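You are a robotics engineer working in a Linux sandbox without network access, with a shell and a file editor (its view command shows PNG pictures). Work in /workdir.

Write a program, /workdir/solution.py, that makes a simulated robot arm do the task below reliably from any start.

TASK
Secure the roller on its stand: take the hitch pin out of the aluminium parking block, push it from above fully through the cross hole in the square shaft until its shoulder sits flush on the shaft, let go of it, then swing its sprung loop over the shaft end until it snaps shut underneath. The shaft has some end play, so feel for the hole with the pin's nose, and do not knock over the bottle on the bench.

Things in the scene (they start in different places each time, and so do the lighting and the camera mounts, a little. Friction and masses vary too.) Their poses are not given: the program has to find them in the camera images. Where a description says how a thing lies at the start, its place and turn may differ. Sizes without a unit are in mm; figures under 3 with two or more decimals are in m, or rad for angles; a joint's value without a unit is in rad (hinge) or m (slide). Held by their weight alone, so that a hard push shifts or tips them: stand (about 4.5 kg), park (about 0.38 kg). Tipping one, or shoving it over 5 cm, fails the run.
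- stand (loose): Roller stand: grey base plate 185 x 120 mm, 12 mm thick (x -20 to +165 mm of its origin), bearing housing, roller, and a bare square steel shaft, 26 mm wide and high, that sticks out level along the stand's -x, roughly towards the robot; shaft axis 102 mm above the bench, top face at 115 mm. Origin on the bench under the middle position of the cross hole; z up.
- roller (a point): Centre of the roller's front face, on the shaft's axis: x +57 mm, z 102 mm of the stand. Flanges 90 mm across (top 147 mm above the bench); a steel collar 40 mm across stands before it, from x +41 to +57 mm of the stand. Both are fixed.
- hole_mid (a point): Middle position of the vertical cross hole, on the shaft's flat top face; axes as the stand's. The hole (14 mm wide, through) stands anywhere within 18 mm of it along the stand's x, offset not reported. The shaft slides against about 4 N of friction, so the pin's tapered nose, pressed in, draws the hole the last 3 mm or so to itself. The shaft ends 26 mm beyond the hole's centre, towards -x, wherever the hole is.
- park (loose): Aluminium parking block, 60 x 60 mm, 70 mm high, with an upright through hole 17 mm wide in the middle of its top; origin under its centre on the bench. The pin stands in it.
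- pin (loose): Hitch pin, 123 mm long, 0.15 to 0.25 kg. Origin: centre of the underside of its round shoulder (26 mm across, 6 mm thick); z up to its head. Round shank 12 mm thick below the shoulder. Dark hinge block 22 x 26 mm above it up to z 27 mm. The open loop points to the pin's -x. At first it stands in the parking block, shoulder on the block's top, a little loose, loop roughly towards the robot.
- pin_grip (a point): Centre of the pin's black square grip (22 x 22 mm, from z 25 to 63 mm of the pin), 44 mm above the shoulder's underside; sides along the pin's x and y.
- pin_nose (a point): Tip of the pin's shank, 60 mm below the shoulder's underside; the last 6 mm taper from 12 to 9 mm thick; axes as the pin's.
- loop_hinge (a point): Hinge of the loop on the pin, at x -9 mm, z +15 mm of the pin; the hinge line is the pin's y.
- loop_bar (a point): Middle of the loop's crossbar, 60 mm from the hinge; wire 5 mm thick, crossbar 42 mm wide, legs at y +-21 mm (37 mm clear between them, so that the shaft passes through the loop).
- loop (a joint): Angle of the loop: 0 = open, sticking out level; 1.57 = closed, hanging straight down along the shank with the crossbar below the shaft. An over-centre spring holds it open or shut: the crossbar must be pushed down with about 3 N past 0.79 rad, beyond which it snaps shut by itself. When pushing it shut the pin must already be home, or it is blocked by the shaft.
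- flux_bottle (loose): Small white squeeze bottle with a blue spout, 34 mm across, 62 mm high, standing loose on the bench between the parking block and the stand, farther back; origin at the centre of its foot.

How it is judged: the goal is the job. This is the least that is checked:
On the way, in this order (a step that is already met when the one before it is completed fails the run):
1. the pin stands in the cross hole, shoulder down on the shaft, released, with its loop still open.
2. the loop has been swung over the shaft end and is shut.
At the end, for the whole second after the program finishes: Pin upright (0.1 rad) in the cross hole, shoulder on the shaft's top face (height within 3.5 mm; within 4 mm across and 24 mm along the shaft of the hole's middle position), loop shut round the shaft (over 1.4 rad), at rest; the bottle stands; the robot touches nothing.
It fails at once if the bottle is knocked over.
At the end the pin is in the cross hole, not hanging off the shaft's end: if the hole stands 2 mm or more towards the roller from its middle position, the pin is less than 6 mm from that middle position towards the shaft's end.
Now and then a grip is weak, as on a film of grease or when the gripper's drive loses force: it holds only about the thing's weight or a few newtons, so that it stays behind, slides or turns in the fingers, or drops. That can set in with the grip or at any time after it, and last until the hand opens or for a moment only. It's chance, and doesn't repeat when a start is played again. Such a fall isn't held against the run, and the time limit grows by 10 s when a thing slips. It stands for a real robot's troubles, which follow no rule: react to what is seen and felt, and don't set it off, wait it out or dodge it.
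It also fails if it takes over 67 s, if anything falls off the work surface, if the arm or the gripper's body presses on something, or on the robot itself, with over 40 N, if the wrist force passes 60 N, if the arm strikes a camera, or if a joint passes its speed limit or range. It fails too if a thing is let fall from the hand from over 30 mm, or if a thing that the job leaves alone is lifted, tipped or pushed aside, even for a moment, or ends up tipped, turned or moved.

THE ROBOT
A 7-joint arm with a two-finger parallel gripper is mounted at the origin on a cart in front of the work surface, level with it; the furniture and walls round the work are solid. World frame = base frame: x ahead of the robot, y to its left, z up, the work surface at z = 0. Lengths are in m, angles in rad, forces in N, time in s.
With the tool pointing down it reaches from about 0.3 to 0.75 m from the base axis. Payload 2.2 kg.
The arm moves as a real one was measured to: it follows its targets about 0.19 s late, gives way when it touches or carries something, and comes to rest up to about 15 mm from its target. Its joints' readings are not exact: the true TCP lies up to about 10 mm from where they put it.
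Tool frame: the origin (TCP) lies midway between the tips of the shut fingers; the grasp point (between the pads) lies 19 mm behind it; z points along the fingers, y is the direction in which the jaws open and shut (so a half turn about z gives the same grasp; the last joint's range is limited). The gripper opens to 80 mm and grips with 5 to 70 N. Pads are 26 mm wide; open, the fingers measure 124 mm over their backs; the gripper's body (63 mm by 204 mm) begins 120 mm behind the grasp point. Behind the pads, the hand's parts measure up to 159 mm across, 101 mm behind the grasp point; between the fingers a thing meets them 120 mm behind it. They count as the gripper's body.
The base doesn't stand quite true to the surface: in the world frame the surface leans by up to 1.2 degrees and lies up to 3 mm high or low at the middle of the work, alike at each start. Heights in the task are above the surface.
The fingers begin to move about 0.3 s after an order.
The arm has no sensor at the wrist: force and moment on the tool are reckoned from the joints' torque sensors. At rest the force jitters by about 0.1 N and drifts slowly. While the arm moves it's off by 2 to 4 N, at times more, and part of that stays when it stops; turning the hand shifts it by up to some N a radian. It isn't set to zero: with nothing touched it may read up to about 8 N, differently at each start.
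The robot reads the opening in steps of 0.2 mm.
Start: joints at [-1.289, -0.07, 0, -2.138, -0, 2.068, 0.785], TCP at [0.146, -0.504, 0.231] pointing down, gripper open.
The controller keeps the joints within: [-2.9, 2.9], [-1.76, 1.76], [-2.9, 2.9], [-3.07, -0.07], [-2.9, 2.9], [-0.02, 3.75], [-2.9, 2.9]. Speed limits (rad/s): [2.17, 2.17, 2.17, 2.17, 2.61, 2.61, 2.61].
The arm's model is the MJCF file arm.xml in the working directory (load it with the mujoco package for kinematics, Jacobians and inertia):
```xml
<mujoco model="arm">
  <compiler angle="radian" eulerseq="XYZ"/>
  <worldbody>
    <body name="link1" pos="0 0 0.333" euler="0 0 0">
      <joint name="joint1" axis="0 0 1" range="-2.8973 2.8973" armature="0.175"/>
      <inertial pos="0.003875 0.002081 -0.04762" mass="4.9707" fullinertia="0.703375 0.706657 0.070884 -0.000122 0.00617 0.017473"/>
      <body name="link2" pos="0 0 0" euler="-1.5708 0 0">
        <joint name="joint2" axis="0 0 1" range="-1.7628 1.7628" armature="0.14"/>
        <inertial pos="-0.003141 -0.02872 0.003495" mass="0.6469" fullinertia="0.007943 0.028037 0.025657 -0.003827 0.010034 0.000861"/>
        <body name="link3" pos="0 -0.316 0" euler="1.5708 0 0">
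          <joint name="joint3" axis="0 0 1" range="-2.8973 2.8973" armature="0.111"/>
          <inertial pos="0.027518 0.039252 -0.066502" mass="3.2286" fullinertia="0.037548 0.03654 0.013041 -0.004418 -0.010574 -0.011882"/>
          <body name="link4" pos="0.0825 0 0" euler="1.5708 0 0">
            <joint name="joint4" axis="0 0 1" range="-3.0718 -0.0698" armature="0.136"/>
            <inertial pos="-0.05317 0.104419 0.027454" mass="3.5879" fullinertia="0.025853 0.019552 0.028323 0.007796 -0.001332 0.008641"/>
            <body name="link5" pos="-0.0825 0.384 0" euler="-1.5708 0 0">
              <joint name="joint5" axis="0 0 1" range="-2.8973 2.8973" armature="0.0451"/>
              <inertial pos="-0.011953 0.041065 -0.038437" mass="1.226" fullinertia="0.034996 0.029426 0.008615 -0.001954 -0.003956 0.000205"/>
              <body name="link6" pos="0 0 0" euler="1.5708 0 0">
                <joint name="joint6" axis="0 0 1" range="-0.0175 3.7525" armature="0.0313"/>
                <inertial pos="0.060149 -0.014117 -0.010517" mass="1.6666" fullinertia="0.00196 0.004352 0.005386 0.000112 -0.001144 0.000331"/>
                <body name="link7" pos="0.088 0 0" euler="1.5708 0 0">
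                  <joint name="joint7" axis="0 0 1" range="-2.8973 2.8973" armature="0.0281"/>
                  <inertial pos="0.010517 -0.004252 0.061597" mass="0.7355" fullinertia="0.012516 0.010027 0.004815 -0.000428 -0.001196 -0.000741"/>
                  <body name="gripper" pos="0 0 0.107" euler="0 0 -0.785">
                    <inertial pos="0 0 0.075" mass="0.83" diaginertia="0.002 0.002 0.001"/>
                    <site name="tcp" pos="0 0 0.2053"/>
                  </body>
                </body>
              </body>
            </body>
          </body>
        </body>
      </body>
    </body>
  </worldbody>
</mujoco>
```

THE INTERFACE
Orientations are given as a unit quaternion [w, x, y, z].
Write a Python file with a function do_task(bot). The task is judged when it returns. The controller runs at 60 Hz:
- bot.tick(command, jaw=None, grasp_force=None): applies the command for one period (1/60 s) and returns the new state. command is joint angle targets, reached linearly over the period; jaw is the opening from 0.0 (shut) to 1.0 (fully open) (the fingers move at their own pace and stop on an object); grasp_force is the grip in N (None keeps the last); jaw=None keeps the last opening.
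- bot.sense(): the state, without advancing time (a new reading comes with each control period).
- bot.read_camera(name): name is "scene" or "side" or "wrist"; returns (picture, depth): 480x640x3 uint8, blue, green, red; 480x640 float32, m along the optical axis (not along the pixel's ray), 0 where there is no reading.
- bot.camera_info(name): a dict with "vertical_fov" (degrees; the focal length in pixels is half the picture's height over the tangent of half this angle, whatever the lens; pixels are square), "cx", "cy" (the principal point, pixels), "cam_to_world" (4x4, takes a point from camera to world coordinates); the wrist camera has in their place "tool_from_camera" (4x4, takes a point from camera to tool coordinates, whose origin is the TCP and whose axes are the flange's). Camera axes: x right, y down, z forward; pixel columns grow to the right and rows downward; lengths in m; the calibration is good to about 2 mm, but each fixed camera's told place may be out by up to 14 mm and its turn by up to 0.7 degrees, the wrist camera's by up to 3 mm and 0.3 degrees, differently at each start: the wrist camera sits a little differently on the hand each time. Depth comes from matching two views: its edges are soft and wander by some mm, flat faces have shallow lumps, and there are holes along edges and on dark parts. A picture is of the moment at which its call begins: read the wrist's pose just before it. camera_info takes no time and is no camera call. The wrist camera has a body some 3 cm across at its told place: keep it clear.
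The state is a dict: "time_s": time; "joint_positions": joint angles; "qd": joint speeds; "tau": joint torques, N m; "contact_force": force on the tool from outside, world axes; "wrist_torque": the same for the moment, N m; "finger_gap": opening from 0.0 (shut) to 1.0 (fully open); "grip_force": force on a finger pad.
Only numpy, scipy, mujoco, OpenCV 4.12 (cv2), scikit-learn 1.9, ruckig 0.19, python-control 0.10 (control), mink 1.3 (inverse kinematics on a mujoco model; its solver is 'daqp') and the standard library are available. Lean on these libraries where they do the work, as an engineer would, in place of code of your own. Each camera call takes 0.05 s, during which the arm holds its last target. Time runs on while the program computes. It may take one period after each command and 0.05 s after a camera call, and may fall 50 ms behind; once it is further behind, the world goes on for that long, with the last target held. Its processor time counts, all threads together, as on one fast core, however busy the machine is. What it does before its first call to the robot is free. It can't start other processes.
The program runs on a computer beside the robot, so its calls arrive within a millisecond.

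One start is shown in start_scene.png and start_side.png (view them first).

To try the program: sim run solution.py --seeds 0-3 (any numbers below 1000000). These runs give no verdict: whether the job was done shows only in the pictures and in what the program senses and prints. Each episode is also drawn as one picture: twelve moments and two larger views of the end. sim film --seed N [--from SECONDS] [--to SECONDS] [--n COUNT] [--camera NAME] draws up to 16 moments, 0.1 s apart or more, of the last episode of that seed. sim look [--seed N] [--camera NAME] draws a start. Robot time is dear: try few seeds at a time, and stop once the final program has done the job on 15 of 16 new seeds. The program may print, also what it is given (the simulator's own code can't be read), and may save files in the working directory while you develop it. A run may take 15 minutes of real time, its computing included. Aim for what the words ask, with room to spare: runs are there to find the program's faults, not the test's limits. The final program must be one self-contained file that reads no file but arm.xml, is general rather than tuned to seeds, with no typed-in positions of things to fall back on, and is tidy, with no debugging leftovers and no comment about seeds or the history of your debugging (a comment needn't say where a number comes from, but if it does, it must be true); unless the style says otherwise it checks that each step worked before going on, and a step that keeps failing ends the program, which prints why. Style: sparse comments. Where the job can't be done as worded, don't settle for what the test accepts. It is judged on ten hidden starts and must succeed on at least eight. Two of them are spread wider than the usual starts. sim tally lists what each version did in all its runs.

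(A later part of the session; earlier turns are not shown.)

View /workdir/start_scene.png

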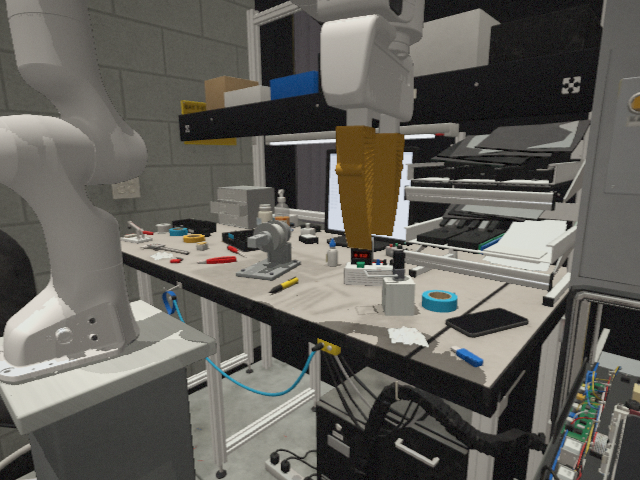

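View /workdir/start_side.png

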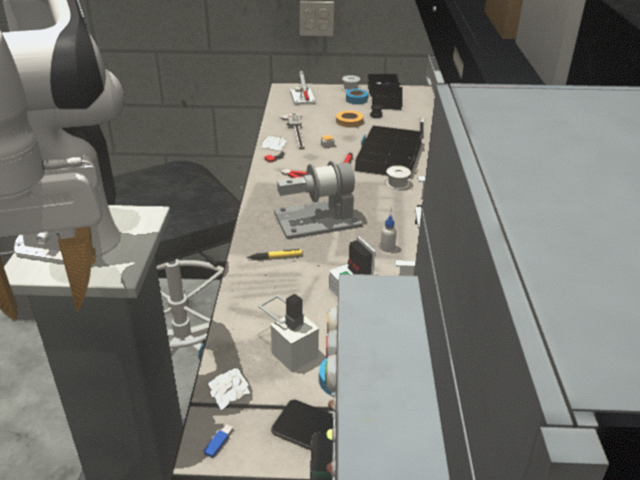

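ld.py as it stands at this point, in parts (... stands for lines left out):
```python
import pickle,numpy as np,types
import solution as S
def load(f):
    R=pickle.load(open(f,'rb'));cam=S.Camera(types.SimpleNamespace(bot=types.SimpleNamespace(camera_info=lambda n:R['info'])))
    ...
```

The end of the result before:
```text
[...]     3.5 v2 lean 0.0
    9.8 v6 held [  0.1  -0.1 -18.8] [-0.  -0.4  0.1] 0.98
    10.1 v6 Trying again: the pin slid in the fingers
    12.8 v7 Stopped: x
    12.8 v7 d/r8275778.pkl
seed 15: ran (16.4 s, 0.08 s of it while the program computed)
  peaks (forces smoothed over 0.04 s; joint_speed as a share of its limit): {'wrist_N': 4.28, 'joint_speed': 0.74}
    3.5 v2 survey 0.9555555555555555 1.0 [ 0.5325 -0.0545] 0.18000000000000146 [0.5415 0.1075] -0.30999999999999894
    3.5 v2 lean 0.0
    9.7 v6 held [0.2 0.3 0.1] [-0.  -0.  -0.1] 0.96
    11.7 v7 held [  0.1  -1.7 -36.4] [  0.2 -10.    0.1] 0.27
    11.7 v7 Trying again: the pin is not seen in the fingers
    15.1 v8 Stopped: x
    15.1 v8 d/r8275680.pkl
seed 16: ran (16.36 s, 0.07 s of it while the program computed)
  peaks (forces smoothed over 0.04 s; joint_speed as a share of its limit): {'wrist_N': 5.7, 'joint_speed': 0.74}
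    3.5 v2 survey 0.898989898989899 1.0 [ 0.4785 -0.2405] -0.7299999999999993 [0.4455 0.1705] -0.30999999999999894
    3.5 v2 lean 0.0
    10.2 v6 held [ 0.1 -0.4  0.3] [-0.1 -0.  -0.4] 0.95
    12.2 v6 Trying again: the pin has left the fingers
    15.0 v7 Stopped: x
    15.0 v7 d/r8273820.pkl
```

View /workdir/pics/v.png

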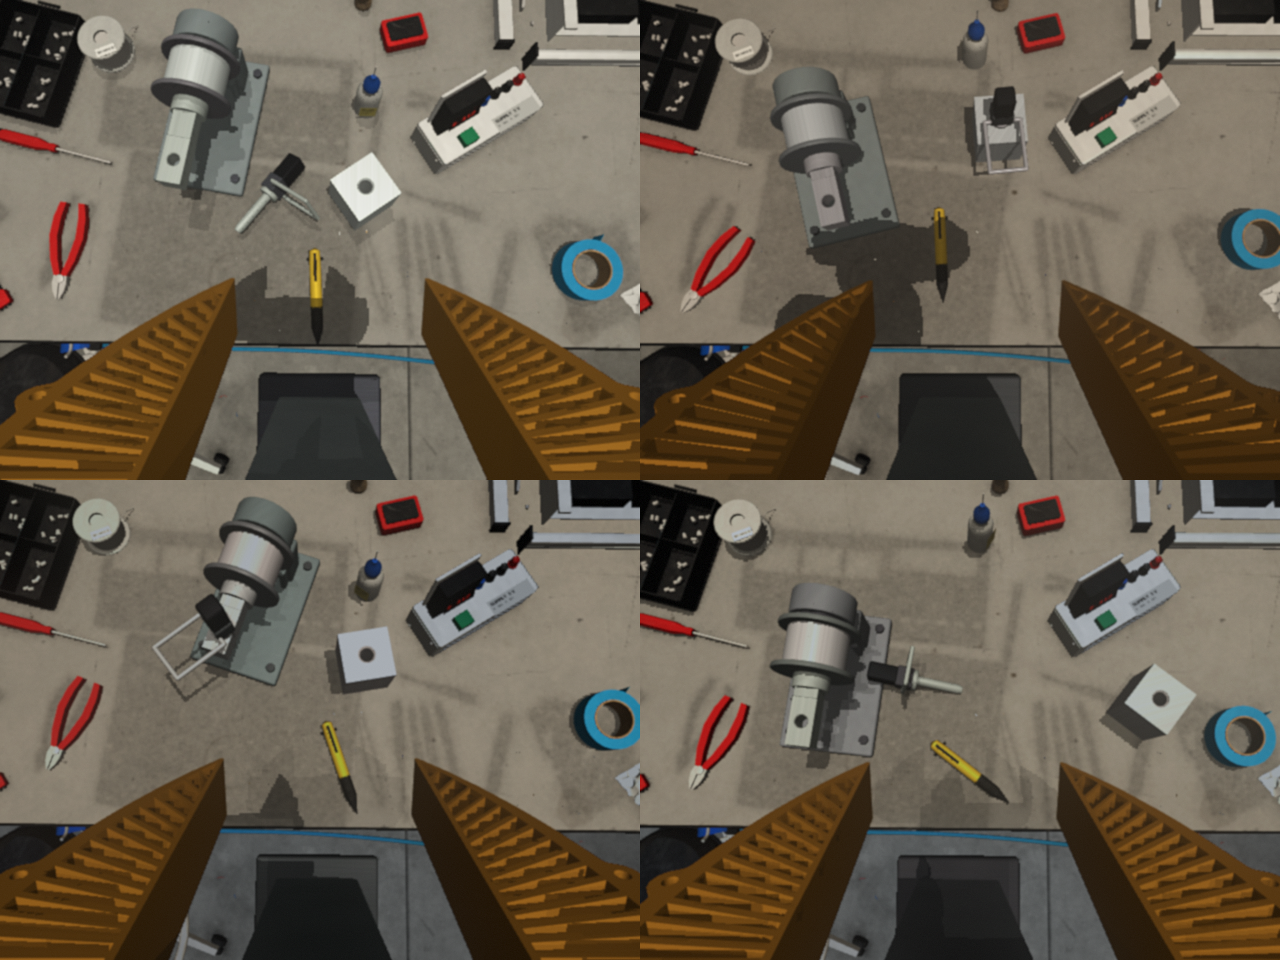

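```bash
cd /workdir; python gf.py o.txt; cp solution.py v1.py; cat > solution.py <<'E'
"""Takes the hitch pin from its parking block, seats it in the shaft and shuts its loop."""
import collections
import itertools

import cv2
import mink
import mujoco
import numpy as np
from numpy.linalg import inv, norm
from ruckig import InputParameter, Ruckig, Trajectory
from scipy.optimize import least_squares
from scipy.spatial import cKDTree
from scipy.spatial.transform import Rotation
from sklearn.cluster import DBSCAN

DT = 1 / 60
SHAFT_TOP = 0.115
PARK_TOP = 0.070
SHANK = 0.060
HINGE = np.array([-0.009, 0.0, 0.015])
LOOP = 0.060
GRIP_CENTRE = 0.044
TIP_HEIGHT = 0.031  # fingertips above the shoulder's underside, clear of the hinge block
CARRY_HEIGHT = 0.220  # shoulder above the bench
GRIP_FORCE, FIRM_GRIP = 45.0, 70.0
OPENING = 0.060

# How freely a fit may move the pin: spread of shift (x, y, z) and of turn (x, y, z).
STANDING = np.array([0.01, 0.01, 0.01, 0.002, 0.002, 0.2])
HELD = np.array([0.01, 0.003, 0.01, 0.005, 0.1, 0.01])
FREE = np.array([0.01, 0.01, 0.01, 0.2, 0.2, 0.2])


class Failure(Exception):
    """The job can't go on."""


class Retry(Exception):
    """A step went wrong; the pin has to be found and gripped again."""


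# ---- Geometry ----

def pose(R, p):
    T = np.eye(4)
    T[:3, :3], T[:3, 3] = R, p
    return T


def shift(x=0.0, y=0.0, z=0.0):
    return pose(np.eye(3), (x, y, z))


def turn(axes, angles):
    return pose(Rotation.from_euler(axes, angles).as_matrix(), (0, 0, 0))


DOWN = turn("x", np.pi)


def apply(T, points):
    return points @ T[:3, :3].T + T[:3, 3]


def about(centre, T):
    return shift(*centre) @ T @ shift(*-centre)


def grip_of(pin):
    return pin[:3, 3] + GRIP_CENTRE * pin[:3, 2]


def nose_of(pin):
    return pin[:3, 3] - SHANK * pin[:3, 2]


def heading(T):
    return np.arctan2(T[1, 0], T[0, 0])


def upright(T):
    return shift(*T[:3, 3]) @ turn("z", heading(T))


def line(start, goal):
    """The straight path between two poses, as a function of 0..1, and its length (a radian counts 0.3 m)."""
    offset = goal[:3, 3] - start[:3, 3]
    swing = Rotation.from_matrix(goal[:3, :3] @ start[:3, :3].T).as_rotvec()

    def at(u):
        return pose(Rotation.from_rotvec(u * swing).as_matrix() @ start[:3, :3], start[:3, 3] + u * offset)

    return at, max(norm(offset), 0.3 * norm(swing), 1e-5)


def thin(points, count):
    return points[:: max(1, len(points) // count)]


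def solid(*gaps):
    """Signed distance to the intersection of mutually perpendicular slabs."""
    gaps = np.array(gaps)
    return norm(np.maximum(gaps, 0), axis=0) + np.minimum(gaps.max(0), 0)


def loop_distance(p, angle):
    x, y, z = (p - HINGE).T
    along = -x * np.cos(angle) - z * np.sin(angle)
    across = x * np.sin(angle) - z * np.cos(angle)
    return np.hypot(solid(abs(along - LOOP / 2) - LOOP / 2, abs(y) - 0.021), across) - 0.0025


def pin_distance(p, angle=0.0):
    x, y, z = p.T
    radius = np.hypot(x, y)
    return np.min([
        solid(radius - np.clip(0.0045 + (z + SHANK) / 4, 0.0045, 0.006), abs(z + SHANK / 2) - SHANK / 2),
        solid(radius - 0.013, abs(z - 0.003) - 0.003),
        solid(abs(x) - 0.011, abs(y) - 0.013, abs(z - 0.0165) - 0.0105),
        solid(abs(x) - 0.011, abs(y) - 0.011, abs(z - GRIP_CENTRE) - 0.019),
        loop_distance(p, angle)], axis=0)


# ---- Motion ----

class Arm:
    """Cartesian motion, with feed-forward for the drives' lag and friction."""

    # Fitted to the arm's response to joint sweeps.
    K_JOINT = np.diag([38.0, 30, 46, 25, 35, 25, 10])
    D_JOINT = np.diag([5.4, 7, 5.9, 5.5, 4, 2, 1.25])
    K_FLANGE = np.diag([375.0] * 3 + [13.6] * 3)
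    D_FLANGE = np.diag([34.6] * 3 + [1.9] * 3)
    FRICTION = np.array([0.66, 0.9, 0.53, 0.79, 0.85, 0.76, 0.33])
    OFFSET = np.array([0.12, -0.47, 0.0, -0.46, 0.19, -0.14, 0.07])
    DELAY = 4

    def __init__(self, bot):
        self.bot = bot
        self.model = mujoco.MjModel.from_xml_path("arm.xml")
        self.data = mujoco.MjData(self.model)
        self.config = mink.Configuration(self.model)
        self.task = mink.FrameTask("tcp", "site", 1.0, 0.5)
        self.posture = mink.PostureTask(self.model, [1e-3, 1e-3, 2e-2, 1e-3, 1e-3, 1e-3, 1e-3])
        self.limits = [mink.ConfigurationLimit(self.model, min_distance_from_limits=0.12)]
        self.state = bot.sense()
        q = np.array(self.state["joint_positions"])
        self.posture.set_target(q)
        self.refs = collections.deque([q] * (self.DELAY + 1), self.DELAY + 1)
        self.frame = np.eye(4)
        self.goal = self.fk(q)
        self.trim = np.zeros(7)
        self.force = np.array(self.state["contact_force"])
        self.touching = False

    @property
    def tcp(self):
        return self.fk(self.state["joint_positions"])

    @property
    def gap(self):
        return 0.08 * self.state["finger_gap"]

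    def rebase(self, frame):
        """Takes and gives all poses in `frame` from now on."""
        self.frame, self.goal = self.frame @ frame, inv(frame) @ self.goal

    def fk(self, q):
        self.data.qpos[:] = q
        mujoco.mj_kinematics(self.model, self.data)
        return inv(self.frame) @ pose(self.data.site_xmat[0].reshape(3, 3), self.data.site_xpos[0])

    def forearm(self, q):
        self.fk(q)
        elbow, wrist = self.data.body("link4").xpos, self.data.body("link6").xpos
        return apply(inv(self.frame), np.linspace(elbow, wrist, 4))

    def ik(self, T, q):
        self.config.update(q)
        self.task.set_target(mink.SE3.from_matrix(self.frame @ T))
        for _ in range(2):
            v = mink.solve_ik(self.config, [self.task, self.posture], 1.0, "daqp", 1e-8, limits=self.limits)
            self.config.integrate_inplace(v, 1.0)
        return self.config.q.copy()

    def step(self, goal=None, **hand):
        ref, m, d = self.refs[-1], self.model, self.data
        if goal is not None:
            self.goal = goal
            ref = ref + np.clip(self.ik(goal, ref) - ref, -1.6 * DT, 1.6 * DT)
        self.refs.append(ref)
        speed = (ref - self.refs[-2]) / DT
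        accel = (ref - 2 * self.refs[-2] + self.refs[-3]) / DT**2
        error = self.refs[0] - self.state["joint_positions"]
        self.fk(self.state["joint_positions"])
        mujoco.mj_comPos(m, d)
        mujoco.mj_crb(m, d)
        J, inertial = np.zeros((6, 7)), np.zeros(7)
        mujoco.mj_jacBody(m, d, J[:3], J[3:], m.body("gripper").id)
        mujoco.mj_mulM(m, d, inertial, np.clip(accel, -6, 6))
        K = self.K_JOINT + J.T @ self.K_FLANGE @ J
        D = self.D_JOINT + J.T @ self.D_FLANGE @ J
        ahead = error + 0.06 * ((self.refs[1] - self.refs[0]) / DT - self.state["qd"])
        friction = 0.95 * self.FRICTION * np.clip(speed / 0.004 + ahead / 0.0012, -1, 1)
        if not self.touching:
            self.trim = np.clip(self.trim + 2.5 * DT * K @ np.clip(error, -0.004, 0.004), -1, 1)
        torque = self.OFFSET + self.trim + D @ speed + inertial + friction
        self.state = self.bot.tick(ref + np.linalg.solve(K, torque), **hand)
        self.force += 0.25 * (self.state["contact_force"] - self.force)

    def move(self, goal, speed=0.35, stop=None):
        """Moves in a straight line; returns False if `stop` ended the move early."""
        at, length = line(self.goal, goal)
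        request, profile = InputParameter(1), Trajectory(1)
        request.target_position, request.max_velocity = [length], [speed]
        request.max_acceleration, request.max_jerk = [1.0], [6.0]
        Ruckig(1).calculate(request, profile)
        for t in np.arange(DT, profile.duration + DT, DT):
            self.step(at(profile.at_time(min(t, profile.duration))[0][0] / length))
            if stop and stop():
                return False
        return True

    def wait(self, seconds, **hand):
        for _ in range(round(seconds / DT)):
            self.step(self.goal, **hand)

    def settle(self, tolerance=0.0007, patience=0.7):
        self.wait(0.15)
        for _ in range(round(patience / DT)):
            if norm((self.tcp - self.goal)[:3, 3]) < tolerance and max(abs(self.state["qd"])) < 0.015:
                break
            self.step(self.goal)

    def press(self, goal, speed, limit):
        """Moves until the upward force has grown by `limit`; returns whether it did."""
        rest, self.touching = self.force[2], True
        arrived = self.move(goal, speed, stop=lambda: self.force[2] - rest > limit)
        self.wait(0.1)
        self.touching = False
        return not arrived

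    def relax(self):
        self.move(self.tcp, 0.1)

    def set_gap(self, width):
        self.step(jaw=width / 0.08)
        for _ in range(90):
            if abs(self.gap - width) < 0.004:
                return
            self.step()
        raise Failure("the fingers do not reach their opening")

    def grip(self, force):
        self.wait(0.45, jaw=0.0, grasp_force=force)
        gaps = collections.deque([1.0] * 6, 6)
        for _ in range(70):
            self.step()
            gaps.append(self.gap)
            if np.ptp(gaps) < 0.0005:
                break


# ---- Vision ----

def pixel_rays(info):
    focal = 240 / np.tan(np.radians(info["vertical_fov"]) / 2)
    v, u = np.mgrid[:480, :640]
    return np.dstack([(u - info["cx"]) / focal, (v - info["cy"]) / focal, np.ones(u.shape)])


def furniture_points(bot):
    """What the scene camera sees high over the bench."""
    info, depth = bot.camera_info("scene"), bot.read_camera("scene")[1]
    p = apply(np.array(info["cam_to_world"]), (pixel_rays(info) * depth[..., None])[depth > 0])
    return p[(p[:, 0] > 0.4) & (p[:, 0] < 0.9) & (p[:, 2] > 0.17)]


def voxels(points, size, least):
    """One point for each cell that holds at least `least` of them."""
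    keys = np.floor(points / size).astype(np.int64) @ [1, 1 << 20, 1 << 40]
    _, first, counts = np.unique(keys, return_index=True, return_counts=True)
    return points[first[counts >= least]]


class Camera:
    """The wrist camera."""

    def __init__(self, arm):
        self.arm = arm
        info = arm.bot.camera_info("wrist")
        self.mount = np.array(info["tool_from_camera"])
        self.rays = pixel_rays(info)

    def look(self):
        self.arm.state = self.arm.bot.sense()
        tool = self.arm.tcp
        return View(self, tool, *self.arm.bot.read_camera("wrist"))

    def centre_on_fingers(self):
        """Corrects the mount sideways so that the open pads lie evenly about the TCP."""
        view = self.look()
        x, y, z = apply(self.mount, view.local[view.depth > 0]).T
        pads = (abs(x) < 0.007) & (z > -0.05) & (z < -0.01) & (abs(abs(y) - 0.04) < 0.006)
        left, right = y[pads & (y > 0)], y[pads & (y < 0)]
        if min(len(left), len(right)) > 50:
            self.mount[1, 3] -= (np.median(left) + np.median(right)) / 2


class View:
    def __init__(self, camera, tool, picture, depth):
        self.tool, self.pose, self.rays = tool, tool @ camera.mount, camera.rays
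        self.depth, self.local = depth, camera.rays * depth[..., None]
        hsv = cv2.cvtColor(picture, cv2.COLOR_BGR2HSV)
        orange = cv2.inRange(hsv, (8, 130, 20), (28, 255, 255)) * (depth < 0.23)
        orange = cv2.morphologyEx(orange, cv2.MORPH_OPEN, np.ones((3, 3)))
        self.fingers = cv2.dilate(orange, np.ones((9, 9))) > 0
        keep = (depth > 0) & ~self.fingers
        self.points, self.brightness = apply(self.pose, self.local[keep]), hsv[..., 2][keep]

    def above(self, height):
        return self.points[self.points[:, 2] > height]


def fit_bench(points):
    """The frame in which the bench is the plane z = 0."""
    p = thin(points[abs(points[:, 2]) < 0.03], 4000)
    if len(p) < 500:
        raise Failure("the bench is not in view")
    A = np.c_[p[:, :2], np.ones(len(p))]
    a, b, c = least_squares(lambda k: A @ k - p[:, 2], [0, 0, np.median(p[:, 2])], loss="cauchy", f_scale=0.001).x
    return shift(z=c) @ turn("xy", [np.arctan(b), -np.arctan(a)])


def grid(xs, ys):
    return np.array(list(itertools.product(xs, ys)), float)


def arc(radius, half_angle, count):
    angles = np.linspace(-half_angle, half_angle, count)
    return radius * np.c_[np.cos(angles), np.sin(angles)]


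# Height templates, in mm: (places, lowest height, highest height). The first entry surrounds the origin.
PARKED_PIN = [
    (grid([-6, 0, 6], [-6, 0, 6]), 125, 141),
    (arc(23, 1.6, 9), 63, 77),
    (np.r_[grid([-69], [-14, -7, 0, 7, 14]), grid([-40, -50, -60], [-21, 21])], 76, 95),
    (np.r_[grid([-54], [-8, 0, 8]), arc(54, 2.2, 12)], -10, 55),
]
SHAFT = [
    (grid([-18, -12, 12, 18], [-7, 0, 7]), 109, 121),
    (grid([-12, 0, 12], [-30, -22, 22, 30]), -10, 30),
    (grid([-40, -34], [-8, 0, 8]), -20, 30),
    (grid([85, 100], [-10, 0, 10]), 122, 155),
]


def match_template(points, template):
    """The best place and heading for a template on the height map, and its score (at most 1)."""
    cell, corner, shape = 0.003, np.array([0.15, -0.8]), (280, 500)
    p = points[points[:, 2] < 0.17]
    index = ((p[:, :2] - corner) / cell).astype(int)
    inside = np.all((index >= 0) & (index < shape), axis=1)
    heights = np.full(shape, -np.inf)
    np.maximum.at(heights, tuple(index[inside].T), np.maximum(p[inside, 2], 0) * 1000)
    votes = [np.where(np.isinf(heights), 0, np.where((heights > low) & (heights < high), 1, -1))
             for _, low, high in template]
    origins = np.argwhere(cv2.dilate(np.uint8(votes[0] > 0), np.ones((5, 5)))[40:-40, 40:-40]) + 40
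    best = (np.eye(4), -1.0)
    for yaw in np.arange(-1.5, 1.51, 0.07) if len(origins) else []:
        score = 0
        for (places, _, _), vote in zip(template, votes):
            steps = np.rint(places @ turn("z", yaw)[:2, :2].T / 1000 / cell).astype(int)
            score += vote[origins[:, :1] + steps[:, 0], origins[:, 1:] + steps[:, 1]].mean(1) / len(template)
        if score.max() > best[1]:
            best = (shift(*(corner + (origins[score.argmax()] + 0.5) * cell)) @ turn("z", yaw), score.max())
    return best


def likeliest(points, poses, reach):
    """The pin poses, ordered by how closely the points lie on them."""
    to_pin = inv(np.array(poses))
    p = thin(points, 150) @ to_pin[:, :3, :3].transpose(0, 2, 1) + to_pin[:, None, :3, 3]
    distances = pin_distance(p.reshape(-1, 3)).reshape(len(poses), -1)
    return [poses[i] for i in np.argsort(np.minimum(abs(distances), reach).sum(1))]


def fit_pin(points, guess, freedom, angle=0.0):
    """Refines a pose of the pin; also returns the share of the nearby points that lie on it."""
    centre = grip_of(guess)
    p = points[norm(points - centre, axis=1) < 0.12]
    p = thin(p[pin_distance(apply(inv(guess), p), angle) < 0.012], 1500)
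    if len(p) < 200:
        return guess, 0.0

    def moved(k):
        return about(centre, pose(Rotation.from_rotvec(k[3:]).as_matrix(), k[:3])) @ guess

    def distance(k):
        return pin_distance(apply(inv(moved(k)), p), angle)

    def misfit(k, scale):
        return np.r_[np.arctan(distance(k) / scale), k / freedom]

    k = np.zeros(6)
    for scale in (0.003, 0.0008):
        k = least_squares(misfit, k, args=(scale,), x_scale=freedom, ftol=1e-3, max_nfev=15).x
    return moved(k), np.mean(abs(distance(k)) < 0.0015)


def fit_standing(view, guess):
    """The pin standing upright near `guess`, or None."""
    for angle in (0.0, np.pi / 2):
        pin, quality = fit_pin(view.above(guess[2, 3] + 0.006), guess, STANDING, angle)
        show('standing', inv(guess) @ pin, quality) #D
        on_head = np.all(abs(apply(inv(pin), view.points) - [0, 0, 0.063]) < [0.011, 0.011, 0.002], axis=1)
        if quality > 0.75 and on_head.sum() > 200:
            return upright(pin)
    return None


def fit_held(view, guess, floor):
    """The pin's pose in the tool frame, wherever it has slid or turned between the pads, or None."""
    p = apply(inv(view.tool), view.above(floor + 0.004))
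    p = p[np.all(abs(p - [0, 0, 0.03]) < [0.11, 0.025, 0.09], axis=1)]
    if len(p) < 300:
        return None
    turns = [about(grip_of(guess), turn("y", a)) @ guess for a in np.arange(-0.6, 0.61, 0.15)]
    starts = [shift(x, 0, z) @ T for T in turns for x in (0, -0.006, 0.006) for z in np.arange(-0.005, 0.031, 0.005)]
    held, quality = fit_pin(p, likeliest(p, starts, 0.004)[0], HELD)
    show('held', inv(guess) @ held, quality) #D
    return held if quality > 0.7 else None


def fit_fallen(points, brightness):
    """The pin in any attitude among `points`, starting from its black grip, or None."""
    dark = thin(points[brightness < 45], 1500)
    if len(dark) < 40:
        return None
    labels = DBSCAN(eps=0.005, min_samples=10).fit_predict(dark)
    attitudes = Rotation.from_euler("ZYZ", list(itertools.product(
        np.arange(24) * np.pi / 12, (0.1, 0.6, 1.0, 1.3, 1.57, 1.85), np.arange(12) * np.pi / 6))).as_matrix()
    best, most = None, 300
    for label, _ in collections.Counter(labels[labels >= 0]).most_common(3):
        centre = np.median(dark[labels == label], axis=0) - [0, 0, 0.011]
        near = points[norm(points - centre, axis=1) < 0.12]
        starts = [pose(R, centre - GRIP_CENTRE * R[:, 2]) for R in attitudes]
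        for start in likeliest(near, starts, 0.012)[:5]:
            pin, _ = fit_pin(near, start, FREE)
            pin, quality = fit_pin(near, pin, FREE)
            count = np.sum(abs(pin_distance(apply(inv(pin), near))) < 0.0015)
            show('fallen %d/%d' % (count, len(near)), pin, quality) #D
            if quality > 0.6 and count > most:
                best, most = pin, count
    return best


def loop_angle(view, pin):
    """The loop's angle, from the points on its legs, or None."""
    p = apply(inv(pin), view.points)
    reach = norm((p - HINGE)[:, ::2], axis=1)
    p = p[(abs(abs(p[:, 1]) - 0.021) < 0.004) & (reach > 0.015) & (reach < 0.065)]
    angles = np.arange(-0.1, 1.7, 0.05)
    counts = [np.sum(loop_distance(p, a) < 0.0015) for a in angles]
    print('loop', angles[np.argmax(counts)], max(counts)) #D
    return angles[np.argmax(counts)] if max(counts) > 50 else None


class Seat:
    """A hole in a level face. `face` bounds the face as (back, front, half width) from the hole's centre."""

    def __init__(self, name, guess, radius, face, seen_to):
        self.name, self.pose, self.radius, self.face, self.seen_to = name, guess, radius, face, seen_to

    @property
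    def top(self):
        return self.pose[2, 3]

    def holds(self, pin):
        x, y, z = (inv(self.pose) @ pin)[:3, 3]
        return np.hypot(x, y) < 0.010 and abs(z) < 0.006 and pin[2, 2] > 0.98

    def measure(self, view):
        """Fits the outline of the face and its hole; returns whether the picture agrees with it."""
        back, front, half_width = self.face
        eye = inv(self.pose) @ view.pose
        x, y, z = np.moveaxis(apply(eye, view.local), -1, 0)
        seen = view.depth > 0
        near = seen & (abs(x) < 0.025) & (abs(y) < 0.02) & (abs(z) < 0.012)
        if near.sum() < 100:
            return False
        top = np.median(z[near])
        rays = view.rays @ eye[:3, :3].T
        hits = eye[:2, 3] + rays[..., :2] * (top - eye[2, 3]) / rays[..., 2:]
        hidden = view.fingers | (cv2.dilate(np.uint8(seen & (z > top + 0.004)), np.ones((7, 7))) > 0)
        use = (~hidden & (hits[..., 0] > -back - 0.02) & (hits[..., 0] < self.seen_to)
               & (abs(hits[..., 1]) < half_width + 0.013))
        hits, on_face = thin(hits[use], 4000), thin((seen & (z > top - 0.002))[use], 4000)
        if len(hits) < 500:
            return False

        def misfit(k, blur):
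            u, v = ((hits - k[:2]) @ turn("z", k[2])[:2, :2]).T
            inside = np.min([u + back, front - u, half_width - abs(v), np.hypot(u, v) - self.radius], axis=0)
            return 0.5 + 0.5 * np.tanh(inside / blur) - on_face

        starts = itertools.product(np.arange(-0.016, 0.017, 0.004), (-0.006, 0, 0.006), [0])
        k = min(starts, key=lambda k: np.sum(misfit(k, 0.002) ** 2))
        for blur in (0.002, 0.0007):
            k = least_squares(misfit, k, args=(blur,), x_scale=[0.001, 0.001, 0.03], ftol=1e-3).x
        show(self.name, shift(k[0], k[1], top) @ turn("z", k[2]), np.mean(abs(misfit(k, 0.0007)) < 0.5)) #D
        if np.mean(abs(misfit(k, 0.0007)) < 0.5) < 0.88:
            return False
        self.pose = self.pose @ shift(k[0], k[1], top) @ turn("z", k[2])
        return True


# ---- Planning the pick-up of a fallen pin ----

class Rescue:
    """Finds a grasp on a fallen pin from which the hand can stand it in the parking block."""

    def __init__(self, arm, camera, obstacles):
        self.arm, self.camera, self.obstacles = arm, camera, obstacles
        self.tree = cKDTree(obstacles)

    def clear(self, tool):
        tips = apply(tool, np.c_[grid([-0.012, 0.012], [-0.026, 0.026]), np.zeros(4)])
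        if tips[:, 2].min() < 0.002:
            return False
        p = apply(inv(tool), self.obstacles[self.tree.query_ball_point(tool[:3, 3] - 0.18 * tool[:3, 2], 0.24)])
        x, y, z = abs(p[:, 0]), abs(p[:, 1]), p[:, 2]
        fingers = (x < 0.015) & (y < 0.031 - 0.37 * z) & (z < 0.001) & (z > -0.14)
        body = (x < 0.045) & (y < 0.112) & (z < -0.125) & (z > -0.22)
        wrist = (np.hypot(x, y) < 0.07) & (z < -0.2)
        camera = norm(p - self.camera.mount[:3, 3], axis=1) < 0.045
        return not np.any(fingers | body | wrist | camera)

    def follow(self, q, waypoints):
        """The joints after these straight moves, or None if they are blocked or out of reach."""
        for goal in waypoints:
            at, length = line(self.arm.fk(q), goal)
            for u in np.linspace(0, 1, int(length / 0.025) + 2)[1:]:
                tool, before = at(u), q
                q = self.arm.ik(tool, q)
                if max(abs(q - before)) > 0.2 or abs(self.arm.fk(q) - tool).max() > 0.005 or not self.clear(tool):
                    return None
                if self.tree.query(self.arm.forearm(q), distance_upper_bound=0.11)[0].min() < 0.11:
                    return None
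        return q

    def grasps(self, pin):
        """Tool poses in the pin's frame, with those that tilt the hand least first."""
        found = []
        for side, slant, flip in itertools.product(range(4), np.radians([0, 30, 45, 60, 75, 90]), (0, np.pi)):
            for depth in (0.014, 0.009, 0.004):
                grasp = (shift(z=0.047) @ turn("ZYZ", [side * np.pi / 2, slant, flip]) @ shift(z=-depth) @ DOWN)
                lean = np.arccos(np.clip(-(pin @ grasp)[2, 2], -1, 1))
                if lean < 1.0 and self.clear(pin @ grasp):
                    found.append((lean**2 + slant**2 - 60 * depth, grasp))
                    break
        return [grasp for _, grasp in sorted(found, key=lambda entry: entry[0])]

    def plan(self, pin, park, home):
        """Returns the grasp, the way to it and the pin's turn in the block."""
        for grasp in self.grasps(pin):
            tool = pin @ grasp
            high = shift(z=0.26 - tool[2, 3]) @ tool
            way = [high, tool @ shift(z=-0.06)]
            q = self.follow(self.arm.refs[-1], way + [tool, high])
            for yaw in () if q is None else (0, 0.45, -0.45, 0.9, -0.9):
                spin = turn("z", yaw - heading(park))
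                seated = park @ spin @ grasp
                over, back = shift(z=CARRY_HEIGHT - PARK_TOP) @ seated, seated @ shift(z=-0.05)
                rest = [over, seated, back, shift(z=0.12) @ back, home]
                if self.clear(seated) and self.follow(q, rest) is not None:
                    return grasp, way, spin
        raise Failure("the fallen pin lies where the hand can't pick it up")


# ---- The job ----

class Job:
    """Poses are in the bench's frame, except `held` (the pin in the tool) and `grasp` (the tool on the pin)."""

    OVERLOOKS = [(0.36, -0.22), (0.36, 0.12), (0.45, 0.18), (0.43, -0.06), (0.40, -0.32)]

    def __init__(self, bot):
        self.arm = Arm(bot)
        self.camera = Camera(self.arm)
        self.furniture = furniture_points(bot)
        self.scenery = self.park = self.shaft = self.grasp = self.held = self.gripped_at = None

    def look_from(self, goal, speed=0.35):
        self.arm.move(goal, speed)
        self.arm.settle(0.002)
        return self.camera.look()

    def overlook(self, place):
        return self.look_from(shift(*place, 0.40) @ turn("y", -0.42) @ DOWN, 0.4)

    def survey(self):
        """Finds the bench, the cross hole and the parked pin; returns the pin's pose."""
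        self.camera.centre_on_fingers()
        points = np.vstack([self.overlook(place).points for place in self.OVERLOOKS[:2]])
        bench = fit_bench(points)
        self.arm.rebase(bench)
        points = apply(inv(bench), points)
        for place in self.OVERLOOKS[2:] + [None]:
            pin, pin_score = match_template(points[::2], PARKED_PIN)
            hole, hole_score = match_template(points[::2], SHAFT)
            print('survey', pin_score, hole_score, pin[:2, 3], heading(pin), hole[:2, 3], heading(hole)) #D
            if min(pin_score, hole_score) > 0.7 or place is None:
                break
            points = np.vstack([points, self.overlook(place).points])
        if min(pin_score, hole_score) < 0.45:
            raise Failure("the parked pin was not found" if pin_score < hole_score else "the shaft was not found")
        pin = pin @ shift(z=PARK_TOP)
        self.park = Seat("block", pin, 0.0085, (0.03, 0.03, 0.03), 0.045)
        self.shaft = Seat("shaft", hole @ shift(z=SHAFT_TOP), 0.007, (0.026, 1.0, 0.013), 0.022)
        self.scenery = points
        self.choose_grasp()
        for back in (0.02, 0.035, 0.01):
            if self.shaft.measure(self.look_from(self.shaft.pose @ shift(-back, 0, 0.07) @ self.grasp, 0.3)):
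                return pin
        raise Failure("the cross hole was not found")

    def choose_grasp(self):
        """Leans the hand back only as far as keeps its camera clear of the furniture."""
        for lean in (0.0, 0.08, 0.16, 0.24):
            self.grasp = shift(z=TIP_HEIGHT + 0.019 + 0.013 * lean) @ turn("y", -lean) @ shift(z=-0.019) @ DOWN
            eyes = [(seat.pose @ shift(z=z) @ self.grasp @ self.camera.mount)[:3, 3]
                    for seat in (self.park, self.shaft) for z in np.linspace(0, CARRY_HEIGHT - seat.top, 5)]
            if all(np.sum(norm(self.furniture - eye, axis=1) < 0.05) < 20 for eye in eyes):
                break
        print('lean', lean) #D

    def dropped(self):
        return self.arm.gap < 0.012

    def watch_grip(self):
        """Squeezes harder when the pads lose force; returns whether the pin is gone."""
        if self.arm.state["grip_force"] < 0.8 * GRIP_FORCE:
            self.arm.squeeze = FIRM_GRIP
        return self.dropped()

    def carry(self, pin, speed=0.3):
        if not self.arm.move(pin @ inv(self.held), speed, stop=self.watch_grip):
            raise Retry("the pin has left the fingers")

    def check_grip(self, floor):
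        """Measures the pin in the hand; returns the view and how far the nose has moved in the hand."""
        for _ in range(3):
            view = self.camera.look()
            held = fit_held(view, self.gripped_at, floor)
            if self.dropped():
                raise Retry("the pin has left the fingers")
            if held is not None:
                self.held = held
                break
            self.arm.wait(0.2)
        else:
            print("The pin is felt but not seen in the fingers; going on by touch.")
        slip = norm(nose_of(self.held) - nose_of(self.gripped_at))
        if slip > 0.004:
            self.arm.squeeze = FIRM_GRIP
        return view, slip

    def close_on(self, pin, grasp, force):
        self.arm.move(pin @ grasp, 0.1)
        self.arm.grip(force)
        self.held = self.gripped_at = inv(grasp)
        if not 0.016 < self.arm.gap < 0.027:
            raise Retry("the fingers did not close on the pin's grip")

    def take(self, pin):
        """Grips the pin that stands at about this pose; returns its measured pose."""
        arm, pin = self.arm, upright(pin)
        arm.step(jaw=OPENING / 0.08)
        if norm((arm.goal - pin)[:2, 3]) > 0.04:
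            arm.move(pin @ shift(z=0.19 - pin[2, 3]) @ self.grasp)
        pin = fit_standing(self.look_from(pin @ shift(z=0.05) @ self.grasp), pin)
        if pin is None:
            raise Retry("the pin is not standing where expected")
        arm.set_gap(OPENING)
        if arm.press(pin @ self.grasp, 0.1, 12):
            raise Retry("the fingers met something on the way down")
        arm.settle()
        closer = fit_standing(self.camera.look(), pin)
        pin = pin if closer is None else closer
        self.close_on(pin, self.grasp, GRIP_FORCE)
        return pin

    def draw(self, pin):
        """Takes the pin out of the block, and puts it back if it slides in the fingers."""
        pin = self.take(pin)
        self.park.pose = shift(*pin[:3, 3]) @ turn("z", heading(self.park.pose))
        for height in (0.02, CARRY_HEIGHT - PARK_TOP):
            self.carry(pin @ shift(z=height))
            if self.check_grip(self.park.top)[1] > 0.005:
                if (self.arm.tcp @ self.held)[2, 3] - SHANK > self.park.top - 0.005:
                    self.feel_for_hole(self.park, inv(self.park.pose) @ pin)
                self.push_home(self.park, heading(pin))
                raise Retry("the pin slid in the fingers")

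    def aim(self, seat, target):
        """Brings the nose just over the hole, seeing both in one picture."""
        for _ in range(4):
            self.carry(seat.pose @ shift(z=SHANK + 0.008) @ target, 0.2)
            self.arm.settle(patience=0.4)
            view, _ = self.check_grip(seat.top)
            seat.measure(view)
            miss = nose_of(inv(seat.pose @ target) @ view.tool @ self.held)
            print('nose', miss.round(4) * 1000) #D
            if norm(miss[:2]) < 0.003:
                return

    def feel_for_hole(self, seat, spin):
        """Probes lightly with the nose, round the place where the hole is seen, until it goes in."""
        for offset in 0.003 * np.array([(0, 0), (1, 0), (-1, 0), (0, 1), (0, -1), (2, 0), (-2, 0)]):
            target = shift(*offset) @ spin
            self.aim(seat, target)
            self.carry(seat.pose @ shift(z=SHANK + 0.004) @ target)
            self.arm.press(seat.pose @ shift(z=SHANK - 0.018) @ target @ inv(self.held), 0.03, 7)
            view, _ = self.check_grip(seat.top)
            nose = nose_of(inv(seat.pose) @ view.tool @ self.held)
            print('probe', nose.round(4) * 1000) #D
            if nose[2] < -0.004 and norm(nose[:2]) < 0.008:
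                return
            self.arm.relax()
            self.carry(shift(z=0.005 - min(nose[2], 0)) @ view.tool @ self.held)
        raise Failure(f"the nose does not find the hole in the {seat.name}")

    def push_home(self, seat, yaw):
        arm = self.arm
        for limit in (7, 12, 18):
            below = shift(*(arm.tcp @ self.held)[:2, 3], seat.top - 0.03) @ turn("z", yaw)
            arm.press(below @ inv(self.held), 0.04, limit)
            view, _ = self.check_grip(seat.top)
            arm.relax()
            print('height', (view.tool @ self.held)[2, 3] - seat.top) #D
            if (view.tool @ self.held)[2, 3] - seat.top < 0.002:
                return
        raise Failure(f"the pin jams in the {seat.name}")

    def insert(self, seat, spin, speed):
        self.carry(seat.pose @ shift(z=CARRY_HEIGHT - seat.top) @ spin, speed)
        self.check_grip(seat.top + 0.01)
        self.feel_for_hole(seat, spin)
        self.push_home(seat, heading(seat.pose @ spin))

    def straighten(self, pin):
        """Turns a pin that stands in the shaft until its loop lines up with it."""
        pin = self.take(pin)
        self.carry(shift(*pin[:2, 3], pin[2, 3] + 0.004) @ turn("z", heading(self.shaft.pose)), 0.2)
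        self.push_home(self.shaft, heading(self.shaft.pose))

    def let_go(self):
        arm = self.arm
        arm.set_gap(OPENING)
        arm.move(arm.goal @ shift(z=-0.05))
        if arm.goal[2, 2] > -0.95 or arm.goal[2, 3] < 0.14:
            arm.move(shift(z=0.12) @ arm.goal)

    def newcomers(self, view):
        """Marks the view's points that were not part of the scenery at the start."""
        p = self.scenery[(self.scenery[:, 2] > 0.002) & (self.scenery[:, 2] < 0.2)]
        new = (view.points[:, 2] > 0.004) & (view.points[:, 2] < 0.24)
        new[new] = cKDTree(p).query(view.points[new], distance_upper_bound=0.004)[0] > 0.004
        return new

    def find_pin(self):
        """The pin's pose and, if it was seen in a seat, its loop's angle."""
        for seat in (self.shaft, self.park):
            if norm((self.arm.goal - seat.pose)[:2, 3]) < 0.09:
                ...
E
python - <<'E'
s=open('/workdir/solution.py').read()
s=s[:s.index("    def find_pin(self):")]
s+='''    def look_for_standing(self, guess):
        """The pin's pose and its loop's angle if it stands near `guess`, else a pair of None."""
        view = self.look_from(guess @ shift(-0.025, 0, 0.055) @ self.grasp, 0.3)
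        pin = fit_standing(view, guess)
        return pin, None if pin is None else loop_angle(view, pin)

    def search_bench(self):
        arm = self.arm
        arm.move(shift(z=max(0, 0.26 - arm.goal[2, 3])) @ arm.goal)
        arm.step(jaw=1.0)
        for place in [(0.38, np.clip(arm.goal[1, 3], -0.22, 0.12))] + self.OVERLOOKS:
            view = self.overlook(place)
            new = self.newcomers(view)
            pin = fit_fallen(view.points[new], view.brightness[new])
            if pin is not None:
                return pin
        raise Failure("the pin fell and was not found")

    def find_pin(self):
        """The pin's pose and, if it stands in a seat, its loop's angle."""
        if self.last_seat is not None:
            pin, angle = self.look_for_standing(self.last_seat)
            if pin is not None:
                return pin, angle
        pin = self.search_bench()
        if self.shaft.holds(pin) or self.park.holds(pin):
            closer, angle = self.look_for_standing(upright(pin))
            if closer is not None:
                return closer, angle
        return pin, None

    def repark(self, pin):
        """Picks up a fallen pin and stands it in the parking block."""
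        arm = self.arm
        obstacles = np.vstack([voxels(self.scenery[self.scenery[:, 2] > 0.005], 0.007, 6),
                               voxels(self.scenery[abs(self.scenery[:, 2]) < 0.002], 0.02, 20) * [1, 1, 0],
                               voxels(self.furniture, 0.02, 8)])
        home = self.park.pose @ shift(z=0.12) @ self.grasp
        grasp, way, spin = Rescue(arm, self.camera, obstacles).plan(pin, self.park.pose, home)
        show('rescue grasp', grasp, heading(self.park.pose @ spin)) #D
        self.last_seat = None
        arm.step(jaw=0.6)
        arm.move(way[0], 0.2)
        view = self.look_from(way[1], 0.2)
        closer, quality = fit_pin(view.points[self.newcomers(view)], pin, FREE)
        show('closer', inv(pin) @ closer, quality) #D
        if quality < 0.6:
            raise Retry("the fallen pin is not seen from close by")
        arm.move(closer @ grasp @ shift(z=-0.04), 0.2)
        arm.press(closer @ grasp, 0.06, 8)
        arm.settle()
        self.close_on(arm.goal @ inv(grasp), grasp, FIRM_GRIP)
        self.carry(way[0] @ self.held, 0.2)
        self.insert(self.park, spin, 0.2)

    def place_pin(self, pin):
        """Works until the pin stands released in the shaft, in line with it; returns its pose and loop angle."""
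        for _ in range(6):
            try:
                if self.shaft.holds(pin):
                    self.straighten(pin)
                elif self.park.holds(pin):
                    self.draw(pin)
                    self.insert(self.shaft, np.eye(4), 0.4)
                else:
                    self.repark(pin)
            except Retry as reason:
                print("Trying again:", reason)
                self.arm.relax()
            self.let_go()
            pin, angle = self.find_pin()
            if self.is_home(pin):
                return pin, angle
        raise Failure("the pin could not be seated in the shaft")

    def is_home(self, pin):
        if pin is None or not self.shaft.holds(pin):
            return False
        offset = inv(self.shaft.pose) @ pin
        return abs(offset[1, 3]) < 0.004 and abs(offset[2, 3]) < 0.0025 and abs(heading(offset)) < 0.12

    def push_loop(self, pin, end):
        """Leads the crossbar along its arc with the shut fingertips."""
        arm = self.arm

        def tip(angle):
            return pin @ shift(*HINGE) @ shift(-LOOP * np.cos(angle) - 0.003, 0, -LOOP * np.sin(angle)) @ DOWN

        above = shift(z=0.065) @ tip(0)
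        arm.step(jaw=0.0)
        arm.move(above)
        arm.set_gap(0.0)
        arm.move(tip(-0.15), 0.2)
        rest, arm.touching = arm.force.copy(), True
        for angle in np.linspace(-0.15, end, 100):
            arm.step(tip(angle))
            if norm(arm.force - rest) > 14:
                break
        arm.wait(0.2)
        arm.move(shift(z=0.02) @ tip(min(angle, 0.5)), 0.15)
        arm.touching = False
        arm.move(above)
        arm.step(jaw=OPENING / 0.08)

    def run(self):
        pin, angle = self.place_pin(self.survey())
        if angle is not None and angle > 1.4:
            raise Failure("the pin is seated, but its loop fell shut before it could be swung")
        for end in (1.05, 1.1, 1.15):
            self.push_loop(pin, end)
            pin, angle = self.look_for_standing(self.shaft.pose)
            if pin is not None and self.shaft.holds(pin) and angle is not None and angle > 1.4:
                print("The pin is seated and its loop is shut.")
                return
            if not self.is_home(pin):
                pin, angle = self.place_pin(self.search_bench() if pin is None else pin)
        raise Failure("the loop does not snap shut")


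def show(n, T, s): #D
    print(n, (T[:3, 3] * 1000).round(1), np.degrees(Rotation.from_matrix(T[:3, :3]).as_rotvec()).round(1), round(s, 2)) #D
#D
#D
def do_task(bot):
    try:
        Job(bot).run()
    except Failure as reason:
        print("Stopped:", reason)
'''
s=s.replace("        self.touching = False\n\n    @property","        self.touching = False\n        self.squeeze = GRIP_FORCE\n\n    @property")
s=s.replace("def step(self, goal=None, **hand)","def step(self, goal=None, jaw=None)").replace("torque), **hand)","torque), jaw=jaw, grasp_force=self.squeeze)")
s=s.replace("def wait(self, seconds, **hand)","def wait(self, seconds, jaw=None)").replace("self.goal, **hand)","self.goal, jaw)")
s=s.replace("        self.wait(0.45, jaw=0.0, grasp_force=force)","        self.squeeze = force\n        self.wait(0.45, jaw=0.0)")
s=s.replace("        self.scenery = self.park = self.shaft = self.grasp = self.held = self.gripped_at = None\n","        self.scenery = self.park = self.shaft = self.grasp = self.held = self.gripped_at = None\n        self.last_seat = None  # where the pin would stand if it were let go now\n")
s=s.replace("        self.scenery = points\n","""        parked = (points[:, 2] > PARK_TOP + 0.005) & (norm(points - grip_of(pin), axis=1) < 0.09)
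        parked[parked] = pin_distance(apply(inv(pin), points[parked])) < 0.015
        self.scenery = points[~parked]
""")
s=s.replace("""        arm, pin = self.arm, upright(pin)
""","""        arm, pin = self.arm, upright(pin)
        self.last_seat = None
""").replace("""        arm.set_gap(OPENING)
        if arm.press""","""        self.last_seat = pin
        arm.set_gap(OPENING)
        if arm.press""")
s=s.replace("""        self.carry(seat.pose @ shift(z=CARRY_HEIGHT - seat.top) @ spin, speed)
""","""        self.last_seat = None
        self.carry(seat.pose @ shift(z=CARRY_HEIGHT - seat.top) @ spin, speed)
        self.last_seat = seat.pose @ spin
""")
s=s.replace("""    def push_home(self, seat, yaw):
        arm = self.arm
""","""    def push_home(self, seat, yaw):
        arm = self.arm
        self.last_seat = shift(*seat.pose[:3, 3]) @ turn("z", yaw)
""")
s=s.replace("self.feel_for_hole(self.park, inv(self.park.pose) @ pin)","self.feel_for_hole(self.park, turn(\"z\", heading(pin) - heading(self.park.pose)))")
open('/workdir/work.py','w').write(s)
E
sed -i 's/^cat solution.py > dev.py/grep -v "#D$" work.py > solution.py; cat work.py > dev.py/; s/im=v.picture,/im=_P[0],/; s/^_look=Camera.look/_P=[0];_vi=View.__init__\ndef _v(s,c,t,p,d):_P[0]=p;_vi(s,c,t,p,d)\nView.__init__=_v\n_look=Camera.look/' mk.sh; sh mk.sh
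cat > drop.txt <<'E'
_c=Job.carry;_n=[0]
def _cc(self,pin,speed=.3):
    if speed==.4 and not _n[0]:
        _n[0]=1;st=self.arm.step;k=[0]
        def s2(goal=None,jaw=None):
            k[0]+=1
            if k[0]==T: jaw=.34
            if k[0]==T+14: jaw=0.
            st(goal,jaw)
        self.arm.step=s2
    _c(self,pin,speed)
Job.carry=_cc
E
sed -i 's/import solution as S/import work as S/' ld.py
sh inj.sh drop "T=15
$(cat drop.txt)" 13,16 | tee o.txt
```

```text
d/r8272842.pkl held 9.4-11.4 min 45.0 
d/r8273820.pkl held 9.6-11.7 min 45.0 
d/r8275680.pkl held 9.2-11.3 min 45.0 
d/r8275778.pkl held 9.2-10.5 min 9.6 [ 9.3 10.5]
seed 13: ran (17.62 s, 1.03 s of it while the program computed)
  peaks (forces smoothed over 0.04 s; joint_speed as a share of its limit): {'wrist_N': 4.17, 'joint_speed': 0.74}
  printed:
    3.5 v2 survey 1.0 0.9791666666666666 [ 0.5205 -0.0515] 0.530000000000002 [0.5355 0.1615] -0.30999999999999894
    3.5 v2 lean 0.0
    5.2 v3 shaft [ 1.2  0.5 -2.3] [0.  0.  7.2] 0.96
    7.4 v4 standing [-3.6  0.  -2.5] [-0.1  0.1 -0.5] 0.94
    8.5 v5 standing [-0.1  1.   0. ] [-0.1  0.   0.2] 0.95
    10.1 v6 held [-0.  -0.6  0.1] [-0.2  0.2  0.5] 0.96
    11.0 v7 held [-0.1 -0.3  0.1] [-0.1  0.2 -0.2] 0.97
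    12.1 v7 Trying again: the pin has left the fingers
    15.3 v8 fallen 340/1203 [772.1 404.6  23.6] [ -5.1 127.3 107.8] 0.46
    15.3 v8 fallen 299/1203 [775.1 399.5  23.1] [-74.  -81.5 -74.2] 0.41
    15.3 v8 fallen 321/1203 [773.5 404.5  23.2] [-97.4 -10.1 -17.4] 0.44
    15.3 v8 fallen 324/1203 [772.1 403.2  24. ] [ -8.3 125.6 107.7] 0.44
    15.3 v8 fallen 298/1203 [775.4 400.9  22.9] [-77.4  70.6  55.6] 0.41
    15.3 v8 fallen 1436/2003 [421.3  59.2  16.9] [-89.7 -57.2  87.4] 0.76
    15.3 v8 fallen 1437/2003 [421.3  59.2  16.9] [-89.7 -57.2  87.4] 0.76
    15.3 v8 fallen 1436/2003 [421.4  59.2  16.9] [-89.7 -57.3  87.4] 0.76
    15.3 v8 fallen 1239/2003 [421.1  59.5  17. ] [ 111.9  -29.8 -107. ] 0.71
    15.3 v8 fallen 1330/2003 [421.2  59.1  16.9] [ 50.4 -81.6 -46.9] 0.78
    15.3 v8 fallen 224/620 [787.6 487.2  15.6] [-88.2  21.6  25.4] 0.4
    15.3 v8 fallen 227/620 [786.4 487.1  15.9] [-75.2 -57.5 -53.5] 0.39
    15.3 v8 fallen 223/620 [785.3 487.   15.5] [-22.2 120.6 121.3] 0.38
    15.3 v8 fallen 235/620 [787.4 486.4  15.7] [-89.1  -8.5  -4. ] 0.41
    15.3 v8 fallen 216/620 [786.5 487.   15.9] [ -25.9 -112.9 -110. ] 0.37
    15.3 v8 Stopped: the fallen pin lies where the hand can't pick it up
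    15.3 v8 d/r8620294.pkl
seed 16: ran (18.01 s, 0.97 s of it while the program computed)
  peaks (forces smoothed over 0.04 s; joint_speed as a share of its limit): {'wrist_N': 5.64, 'joint_speed': 0.74}
  printed:
    3.5 v2 survey 0.8712121212121212 1.0 [ 0.4785 -0.2375] -0.8699999999999994 [0.4515 0.1705] -0.30999999999999894
    3.5 v2 lean 0.0
    5.1 v3 shaft [-1.9 -2.3 -0.1] [0.  0.  9.8] 0.96
    7.7 v4 standing [-0.3  2.8 -0.2] [-0.1 -0.3  8.5] 0.92
    8.8 v5 standing [-0.4 -0.3  0.1] [-0.1 -0.2 -0.7] 0.95
    10.5 v6 held [ 0.2 -0.7  0.5] [ 0.1 -0.4 -0.5] 0.95
    11.4 v7 held [ 0.1 -0.6  0.5] [-0.  -0.3 -0.3] 0.96
    12.4 v7 Trying again: the pin has left the fingers
    15.8 v8 fallen 702/2513 [ 698.3 -277.7  118.7] [ 77.2 -64.5  74.9] 0.57
    15.8 v8 fallen 514/2513 [ 735.1 -286.6  116. ] [ 86.7 -22.4 -43.6] 0.38
    15.8 v8 fallen 512/2513 [ 734.6 -286.4  115.3] [ 86.1 -21.3 -44.3] 0.38
    15.8 v8 fallen 703/2513 [ 697.7 -277.8  118.7] [ 77.7 -64.2  75.3] 0.58
    15.8 v8 fallen 694/2513 [ 697.5 -277.9  118.7] [ 77.9 -63.9  75.6] 0.55
    15.8 v8 fallen 1406/2405 [512.9  32.9  17.2] [ -6.6 112.2 100. ] 0.73
    15.8 v8 fallen 1401/2405 [512.9  32.9  17.2] [ -6.5 112.2 100.1] 0.72
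    15.8 v8 fallen 932/2405 [512.8  33.3  17.4] [ -52.9 -110.8 -118.2] 0.53
    15.8 v8 fallen 1077/2405 [512.2  32.6  17.3] [-71.6  61.   33.5] 0.66
    15.8 v8 fallen 1065/2405 [512.3  32.7  17.3] [ -71.   -87.7 -101.9] 0.64
    15.8 v8 fallen 619/1152 [376.8  11.8   5.7] [ 70.9 -67.9  23.6] 0.55
    15.8 v8 fallen 619/1152 [376.7  11.8   5.7] [  83.7   88.6 -103.6] 0.55
    15.8 v8 fallen 621/1152 [376.9  12.    5.7] [  84.2   87.  -102.7] 0.56
    15.8 v8 fallen 619/1152 [376.9  12.1   5.7] [ 70.4 -68.4  24.4] 0.55
    15.8 v8 fallen 630/1152 [375.7  12.8   6. ] [102.2  24.5 -65.2] 0.56
    15.8 v8 Stopped: the fallen pin lies where the hand can't pick it up
    15.8 v8 d/r8620767.pkl
seed 13 drawn, picture: /workdir/pics/film_28_13.png
seed 16 drawn, picture: /workdir/pics/film_28_16.png
2 run
```

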